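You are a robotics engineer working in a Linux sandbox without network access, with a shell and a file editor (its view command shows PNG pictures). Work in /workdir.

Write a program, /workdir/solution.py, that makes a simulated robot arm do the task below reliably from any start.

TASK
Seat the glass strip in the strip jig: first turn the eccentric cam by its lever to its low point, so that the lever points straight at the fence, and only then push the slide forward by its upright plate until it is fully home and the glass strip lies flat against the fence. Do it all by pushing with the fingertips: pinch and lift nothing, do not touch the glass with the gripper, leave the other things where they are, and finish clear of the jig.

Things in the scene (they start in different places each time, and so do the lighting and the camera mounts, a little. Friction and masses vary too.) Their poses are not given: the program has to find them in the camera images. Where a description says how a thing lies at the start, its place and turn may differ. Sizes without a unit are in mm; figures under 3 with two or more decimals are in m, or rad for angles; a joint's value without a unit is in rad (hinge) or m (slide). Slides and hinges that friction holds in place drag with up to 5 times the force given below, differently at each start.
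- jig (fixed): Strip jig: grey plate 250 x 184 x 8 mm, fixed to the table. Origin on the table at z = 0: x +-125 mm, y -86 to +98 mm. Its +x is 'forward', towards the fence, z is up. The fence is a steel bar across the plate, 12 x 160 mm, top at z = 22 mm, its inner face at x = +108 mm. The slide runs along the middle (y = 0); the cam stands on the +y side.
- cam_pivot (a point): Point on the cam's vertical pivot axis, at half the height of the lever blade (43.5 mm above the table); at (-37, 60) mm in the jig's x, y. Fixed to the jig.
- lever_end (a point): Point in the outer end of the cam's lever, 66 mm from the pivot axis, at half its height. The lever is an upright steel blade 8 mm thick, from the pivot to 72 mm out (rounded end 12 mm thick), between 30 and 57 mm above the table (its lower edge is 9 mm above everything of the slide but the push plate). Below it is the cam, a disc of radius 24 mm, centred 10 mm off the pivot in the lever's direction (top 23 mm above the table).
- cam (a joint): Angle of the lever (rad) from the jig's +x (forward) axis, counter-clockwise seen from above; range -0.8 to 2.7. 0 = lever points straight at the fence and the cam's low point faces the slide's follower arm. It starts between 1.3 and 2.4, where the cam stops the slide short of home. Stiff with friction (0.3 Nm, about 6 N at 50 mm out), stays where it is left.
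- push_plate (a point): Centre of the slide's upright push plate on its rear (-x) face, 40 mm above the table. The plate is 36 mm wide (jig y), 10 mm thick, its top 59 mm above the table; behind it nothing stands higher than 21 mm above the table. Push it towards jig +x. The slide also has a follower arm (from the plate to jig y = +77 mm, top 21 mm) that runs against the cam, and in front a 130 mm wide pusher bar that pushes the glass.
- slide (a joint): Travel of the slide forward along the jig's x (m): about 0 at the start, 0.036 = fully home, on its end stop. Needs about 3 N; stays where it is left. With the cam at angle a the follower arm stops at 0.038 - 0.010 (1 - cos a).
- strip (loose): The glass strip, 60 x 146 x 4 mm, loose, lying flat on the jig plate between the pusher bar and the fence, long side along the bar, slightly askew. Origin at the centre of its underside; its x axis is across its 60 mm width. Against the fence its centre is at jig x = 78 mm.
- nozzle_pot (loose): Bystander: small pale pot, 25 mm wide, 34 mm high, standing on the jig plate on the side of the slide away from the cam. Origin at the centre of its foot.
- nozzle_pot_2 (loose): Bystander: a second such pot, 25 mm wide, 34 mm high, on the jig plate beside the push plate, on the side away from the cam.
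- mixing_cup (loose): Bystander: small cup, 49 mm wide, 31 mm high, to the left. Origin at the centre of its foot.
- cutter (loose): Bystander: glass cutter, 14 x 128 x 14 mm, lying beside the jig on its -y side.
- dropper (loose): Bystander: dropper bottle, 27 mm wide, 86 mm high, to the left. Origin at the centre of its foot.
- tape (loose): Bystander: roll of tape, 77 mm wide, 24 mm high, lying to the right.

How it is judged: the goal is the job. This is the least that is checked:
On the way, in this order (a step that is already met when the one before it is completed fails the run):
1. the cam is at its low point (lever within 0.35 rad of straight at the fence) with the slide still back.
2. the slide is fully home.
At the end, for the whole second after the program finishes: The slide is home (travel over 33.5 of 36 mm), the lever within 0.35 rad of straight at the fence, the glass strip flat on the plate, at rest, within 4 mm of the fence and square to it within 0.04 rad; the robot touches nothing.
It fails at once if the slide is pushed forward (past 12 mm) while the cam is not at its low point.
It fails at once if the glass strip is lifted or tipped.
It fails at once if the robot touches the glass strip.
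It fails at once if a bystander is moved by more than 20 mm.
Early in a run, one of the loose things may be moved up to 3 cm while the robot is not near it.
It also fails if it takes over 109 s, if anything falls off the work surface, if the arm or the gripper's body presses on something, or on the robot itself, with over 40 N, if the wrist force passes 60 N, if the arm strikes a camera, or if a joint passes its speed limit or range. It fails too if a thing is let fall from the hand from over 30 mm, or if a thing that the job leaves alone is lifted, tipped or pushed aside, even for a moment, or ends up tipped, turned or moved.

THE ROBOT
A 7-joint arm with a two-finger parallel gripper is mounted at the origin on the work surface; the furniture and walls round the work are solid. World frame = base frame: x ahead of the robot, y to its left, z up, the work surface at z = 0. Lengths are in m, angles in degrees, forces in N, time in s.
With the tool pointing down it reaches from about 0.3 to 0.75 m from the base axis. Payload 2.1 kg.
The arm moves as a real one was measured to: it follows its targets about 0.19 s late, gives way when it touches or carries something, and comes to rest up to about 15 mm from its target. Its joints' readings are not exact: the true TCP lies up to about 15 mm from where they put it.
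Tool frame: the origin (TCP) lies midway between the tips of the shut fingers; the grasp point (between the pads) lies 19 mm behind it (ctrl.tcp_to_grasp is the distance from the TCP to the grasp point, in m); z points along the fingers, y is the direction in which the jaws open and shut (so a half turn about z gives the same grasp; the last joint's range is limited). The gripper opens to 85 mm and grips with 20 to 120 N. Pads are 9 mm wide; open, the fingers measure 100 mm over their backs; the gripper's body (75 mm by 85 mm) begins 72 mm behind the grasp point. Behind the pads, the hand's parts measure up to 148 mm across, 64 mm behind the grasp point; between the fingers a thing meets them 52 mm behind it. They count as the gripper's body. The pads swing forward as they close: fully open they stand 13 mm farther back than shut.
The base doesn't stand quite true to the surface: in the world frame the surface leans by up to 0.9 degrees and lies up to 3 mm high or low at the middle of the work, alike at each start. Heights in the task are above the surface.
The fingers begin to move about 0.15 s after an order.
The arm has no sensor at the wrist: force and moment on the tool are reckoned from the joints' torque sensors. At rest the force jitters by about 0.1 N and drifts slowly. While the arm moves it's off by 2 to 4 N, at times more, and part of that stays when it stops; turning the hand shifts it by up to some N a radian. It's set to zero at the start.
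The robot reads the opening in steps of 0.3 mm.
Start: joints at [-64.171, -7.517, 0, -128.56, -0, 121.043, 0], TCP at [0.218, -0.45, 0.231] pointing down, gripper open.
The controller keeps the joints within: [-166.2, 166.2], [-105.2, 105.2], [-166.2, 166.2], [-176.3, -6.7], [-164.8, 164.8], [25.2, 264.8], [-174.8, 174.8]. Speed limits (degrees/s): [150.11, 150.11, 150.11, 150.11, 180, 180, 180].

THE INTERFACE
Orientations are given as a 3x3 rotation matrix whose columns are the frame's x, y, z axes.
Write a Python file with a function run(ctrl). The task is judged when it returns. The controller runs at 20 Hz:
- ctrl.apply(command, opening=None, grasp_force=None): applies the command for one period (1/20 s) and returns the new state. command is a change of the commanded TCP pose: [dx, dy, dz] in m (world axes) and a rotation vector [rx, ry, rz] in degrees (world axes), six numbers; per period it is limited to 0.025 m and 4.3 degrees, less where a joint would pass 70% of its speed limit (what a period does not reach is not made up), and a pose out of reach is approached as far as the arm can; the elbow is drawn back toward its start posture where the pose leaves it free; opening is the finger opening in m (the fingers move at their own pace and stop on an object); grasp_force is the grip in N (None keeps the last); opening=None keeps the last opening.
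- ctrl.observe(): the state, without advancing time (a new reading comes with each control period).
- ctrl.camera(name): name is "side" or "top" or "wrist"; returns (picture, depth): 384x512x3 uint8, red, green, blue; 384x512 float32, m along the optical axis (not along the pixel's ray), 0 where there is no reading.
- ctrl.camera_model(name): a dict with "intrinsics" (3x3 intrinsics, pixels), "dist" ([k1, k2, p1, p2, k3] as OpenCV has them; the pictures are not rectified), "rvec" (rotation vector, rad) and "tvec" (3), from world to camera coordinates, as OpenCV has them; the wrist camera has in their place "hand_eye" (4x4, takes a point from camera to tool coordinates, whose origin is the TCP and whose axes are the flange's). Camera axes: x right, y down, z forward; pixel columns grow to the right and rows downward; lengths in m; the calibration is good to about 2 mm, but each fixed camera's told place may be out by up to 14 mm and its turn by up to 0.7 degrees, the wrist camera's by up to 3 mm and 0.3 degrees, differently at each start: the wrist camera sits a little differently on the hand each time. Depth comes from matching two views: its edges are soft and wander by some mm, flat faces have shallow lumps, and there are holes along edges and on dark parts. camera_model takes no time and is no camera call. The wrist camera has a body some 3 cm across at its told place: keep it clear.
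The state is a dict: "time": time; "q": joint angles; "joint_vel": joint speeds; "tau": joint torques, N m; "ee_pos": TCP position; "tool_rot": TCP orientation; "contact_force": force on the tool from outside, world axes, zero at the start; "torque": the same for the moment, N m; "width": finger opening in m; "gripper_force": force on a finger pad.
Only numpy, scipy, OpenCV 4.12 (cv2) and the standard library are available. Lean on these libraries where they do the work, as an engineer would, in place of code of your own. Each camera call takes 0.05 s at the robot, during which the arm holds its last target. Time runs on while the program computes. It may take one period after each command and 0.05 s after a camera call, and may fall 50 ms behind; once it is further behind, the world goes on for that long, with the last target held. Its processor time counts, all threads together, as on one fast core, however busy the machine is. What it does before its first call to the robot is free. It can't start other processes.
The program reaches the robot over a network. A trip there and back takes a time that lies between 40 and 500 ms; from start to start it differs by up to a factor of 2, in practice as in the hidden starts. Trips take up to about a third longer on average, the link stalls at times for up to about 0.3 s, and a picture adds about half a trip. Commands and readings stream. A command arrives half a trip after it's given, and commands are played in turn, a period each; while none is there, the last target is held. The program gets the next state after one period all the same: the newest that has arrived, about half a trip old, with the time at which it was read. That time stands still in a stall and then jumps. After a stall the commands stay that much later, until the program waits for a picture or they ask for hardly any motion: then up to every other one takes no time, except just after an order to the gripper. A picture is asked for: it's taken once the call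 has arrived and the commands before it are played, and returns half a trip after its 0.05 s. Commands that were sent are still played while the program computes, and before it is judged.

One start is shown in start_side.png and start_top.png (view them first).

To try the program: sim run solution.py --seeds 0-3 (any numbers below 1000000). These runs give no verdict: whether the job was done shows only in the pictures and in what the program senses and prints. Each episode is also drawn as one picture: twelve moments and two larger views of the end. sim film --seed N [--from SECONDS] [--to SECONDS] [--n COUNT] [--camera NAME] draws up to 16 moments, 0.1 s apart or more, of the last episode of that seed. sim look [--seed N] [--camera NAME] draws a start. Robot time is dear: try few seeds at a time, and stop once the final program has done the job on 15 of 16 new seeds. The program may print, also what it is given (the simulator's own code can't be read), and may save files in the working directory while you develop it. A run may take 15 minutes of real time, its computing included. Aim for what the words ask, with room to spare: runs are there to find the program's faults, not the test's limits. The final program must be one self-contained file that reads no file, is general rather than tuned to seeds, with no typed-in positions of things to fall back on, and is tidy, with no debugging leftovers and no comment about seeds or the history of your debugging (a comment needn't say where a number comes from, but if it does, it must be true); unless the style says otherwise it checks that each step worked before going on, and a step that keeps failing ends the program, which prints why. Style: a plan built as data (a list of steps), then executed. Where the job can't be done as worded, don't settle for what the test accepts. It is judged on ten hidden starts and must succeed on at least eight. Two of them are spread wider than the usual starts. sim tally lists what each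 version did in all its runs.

View /workdir/start_side.png

View /workdir/start_top.png

```bash
cd /workdir; ls -la; sim --help; sim run --help; sim look --help; sim film --help; nproc; python3 -c "import matplotlib; print(matplotlib.__version__)"
```

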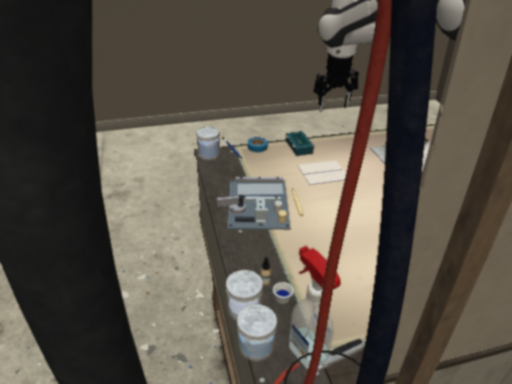

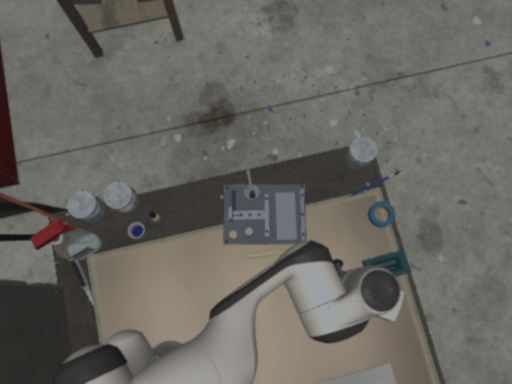

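```text
total 456
drwxr-xr-x  3 agent agent   4096 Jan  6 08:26 .
drwxr-xr-x 23 root  root    4096 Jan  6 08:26 ..
drwxr-xr-x  2 agent agent   4096 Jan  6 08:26 pics
-rw-r--r--  1 agent agent 200122 Jan  1  1970 start_side.png
-rw-r--r--  1 agent agent 250050 Jan  1  1970 start_top.png
usage: sim [-h] {run,look,film,tally} ...

positional arguments:
  {run,look,film,tally}

options:
  -h, --help            show this help message and exit
usage: sim run [-h] [--seeds SEEDS] [--film] program

positional arguments:
  program

options:
  -h, --help     show this help message and exit
  --seeds SEEDS
  --film
usage: sim look [-h] [--seed SEED] [--camera CAMERA]

options:
  -h, --help       show this help message and exit
  --seed SEED
  --camera CAMERA
usage: sim film [-h] [--seed SEED] [--from START] [--to STOP] [--n N]
                [--camera CAMERA]

options:
  -h, --help       show this help message and exit
  --seed SEED
  --from START
  --to STOP
  --n N
  --camera CAMERA
4
Traceback (most recent call last):
  File "<string>", line 1, in <module>
    import matplotlib; print(matplotlib.__version__)
    ^^^^^^^^^^^^^^^^^
ModuleNotFoundError: No module named 'matplotlib'
```

```bash
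cd /workdir; for s in 0 1 2 3 4 5; do sim look --seed $s --camera top; done; sim look --seed 0 --camera wrist; sim look --seed 0; ls pics; sim tally; python3 -c "import cv2,scipy,numpy;print(cv2.__version__,scipy.__version__,numpy.__version__)"
```

```text
picture: /workdir/pics/look_1.png
picture: /workdir/pics/look_2.png
picture: /workdir/pics/look_3.png
picture: /workdir/pics/look_4.png
picture: /workdir/pics/look_5.png
picture: /workdir/pics/look_6.png
picture: /workdir/pics/look_7.png
picture: /workdir/pics/look_8.png
look_1.png
look_2.png
look_3.png
look_4.png
look_5.png
look_6.png
look_7.png
look_8.png
no runs yet
4.12.0 1.16.1 2.3.5
```

```bash
cd /workdir; python3 -c "
import cv2,numpy as np
ims=[cv2.imread(f'pics/look_{i}.png') for i in range(1,9)]
print([i.shape for i in ims])
ims=[cv2.resize(i,(512,384)) for i in ims]+[ims[0][:384,:512]*0]
cv2.imwrite('m.png',np.vstack([np.hstack(ims[i:i+3]) for i in (0,3,6)]))
"
```

View /workdir/m.png

```text
[(384, 512, 3), (384, 512, 3), (384, 512, 3), (384, 512, 3), (384, 512, 3), (384, 512, 3), (384, 512, 3), (384, 512, 3)]
```

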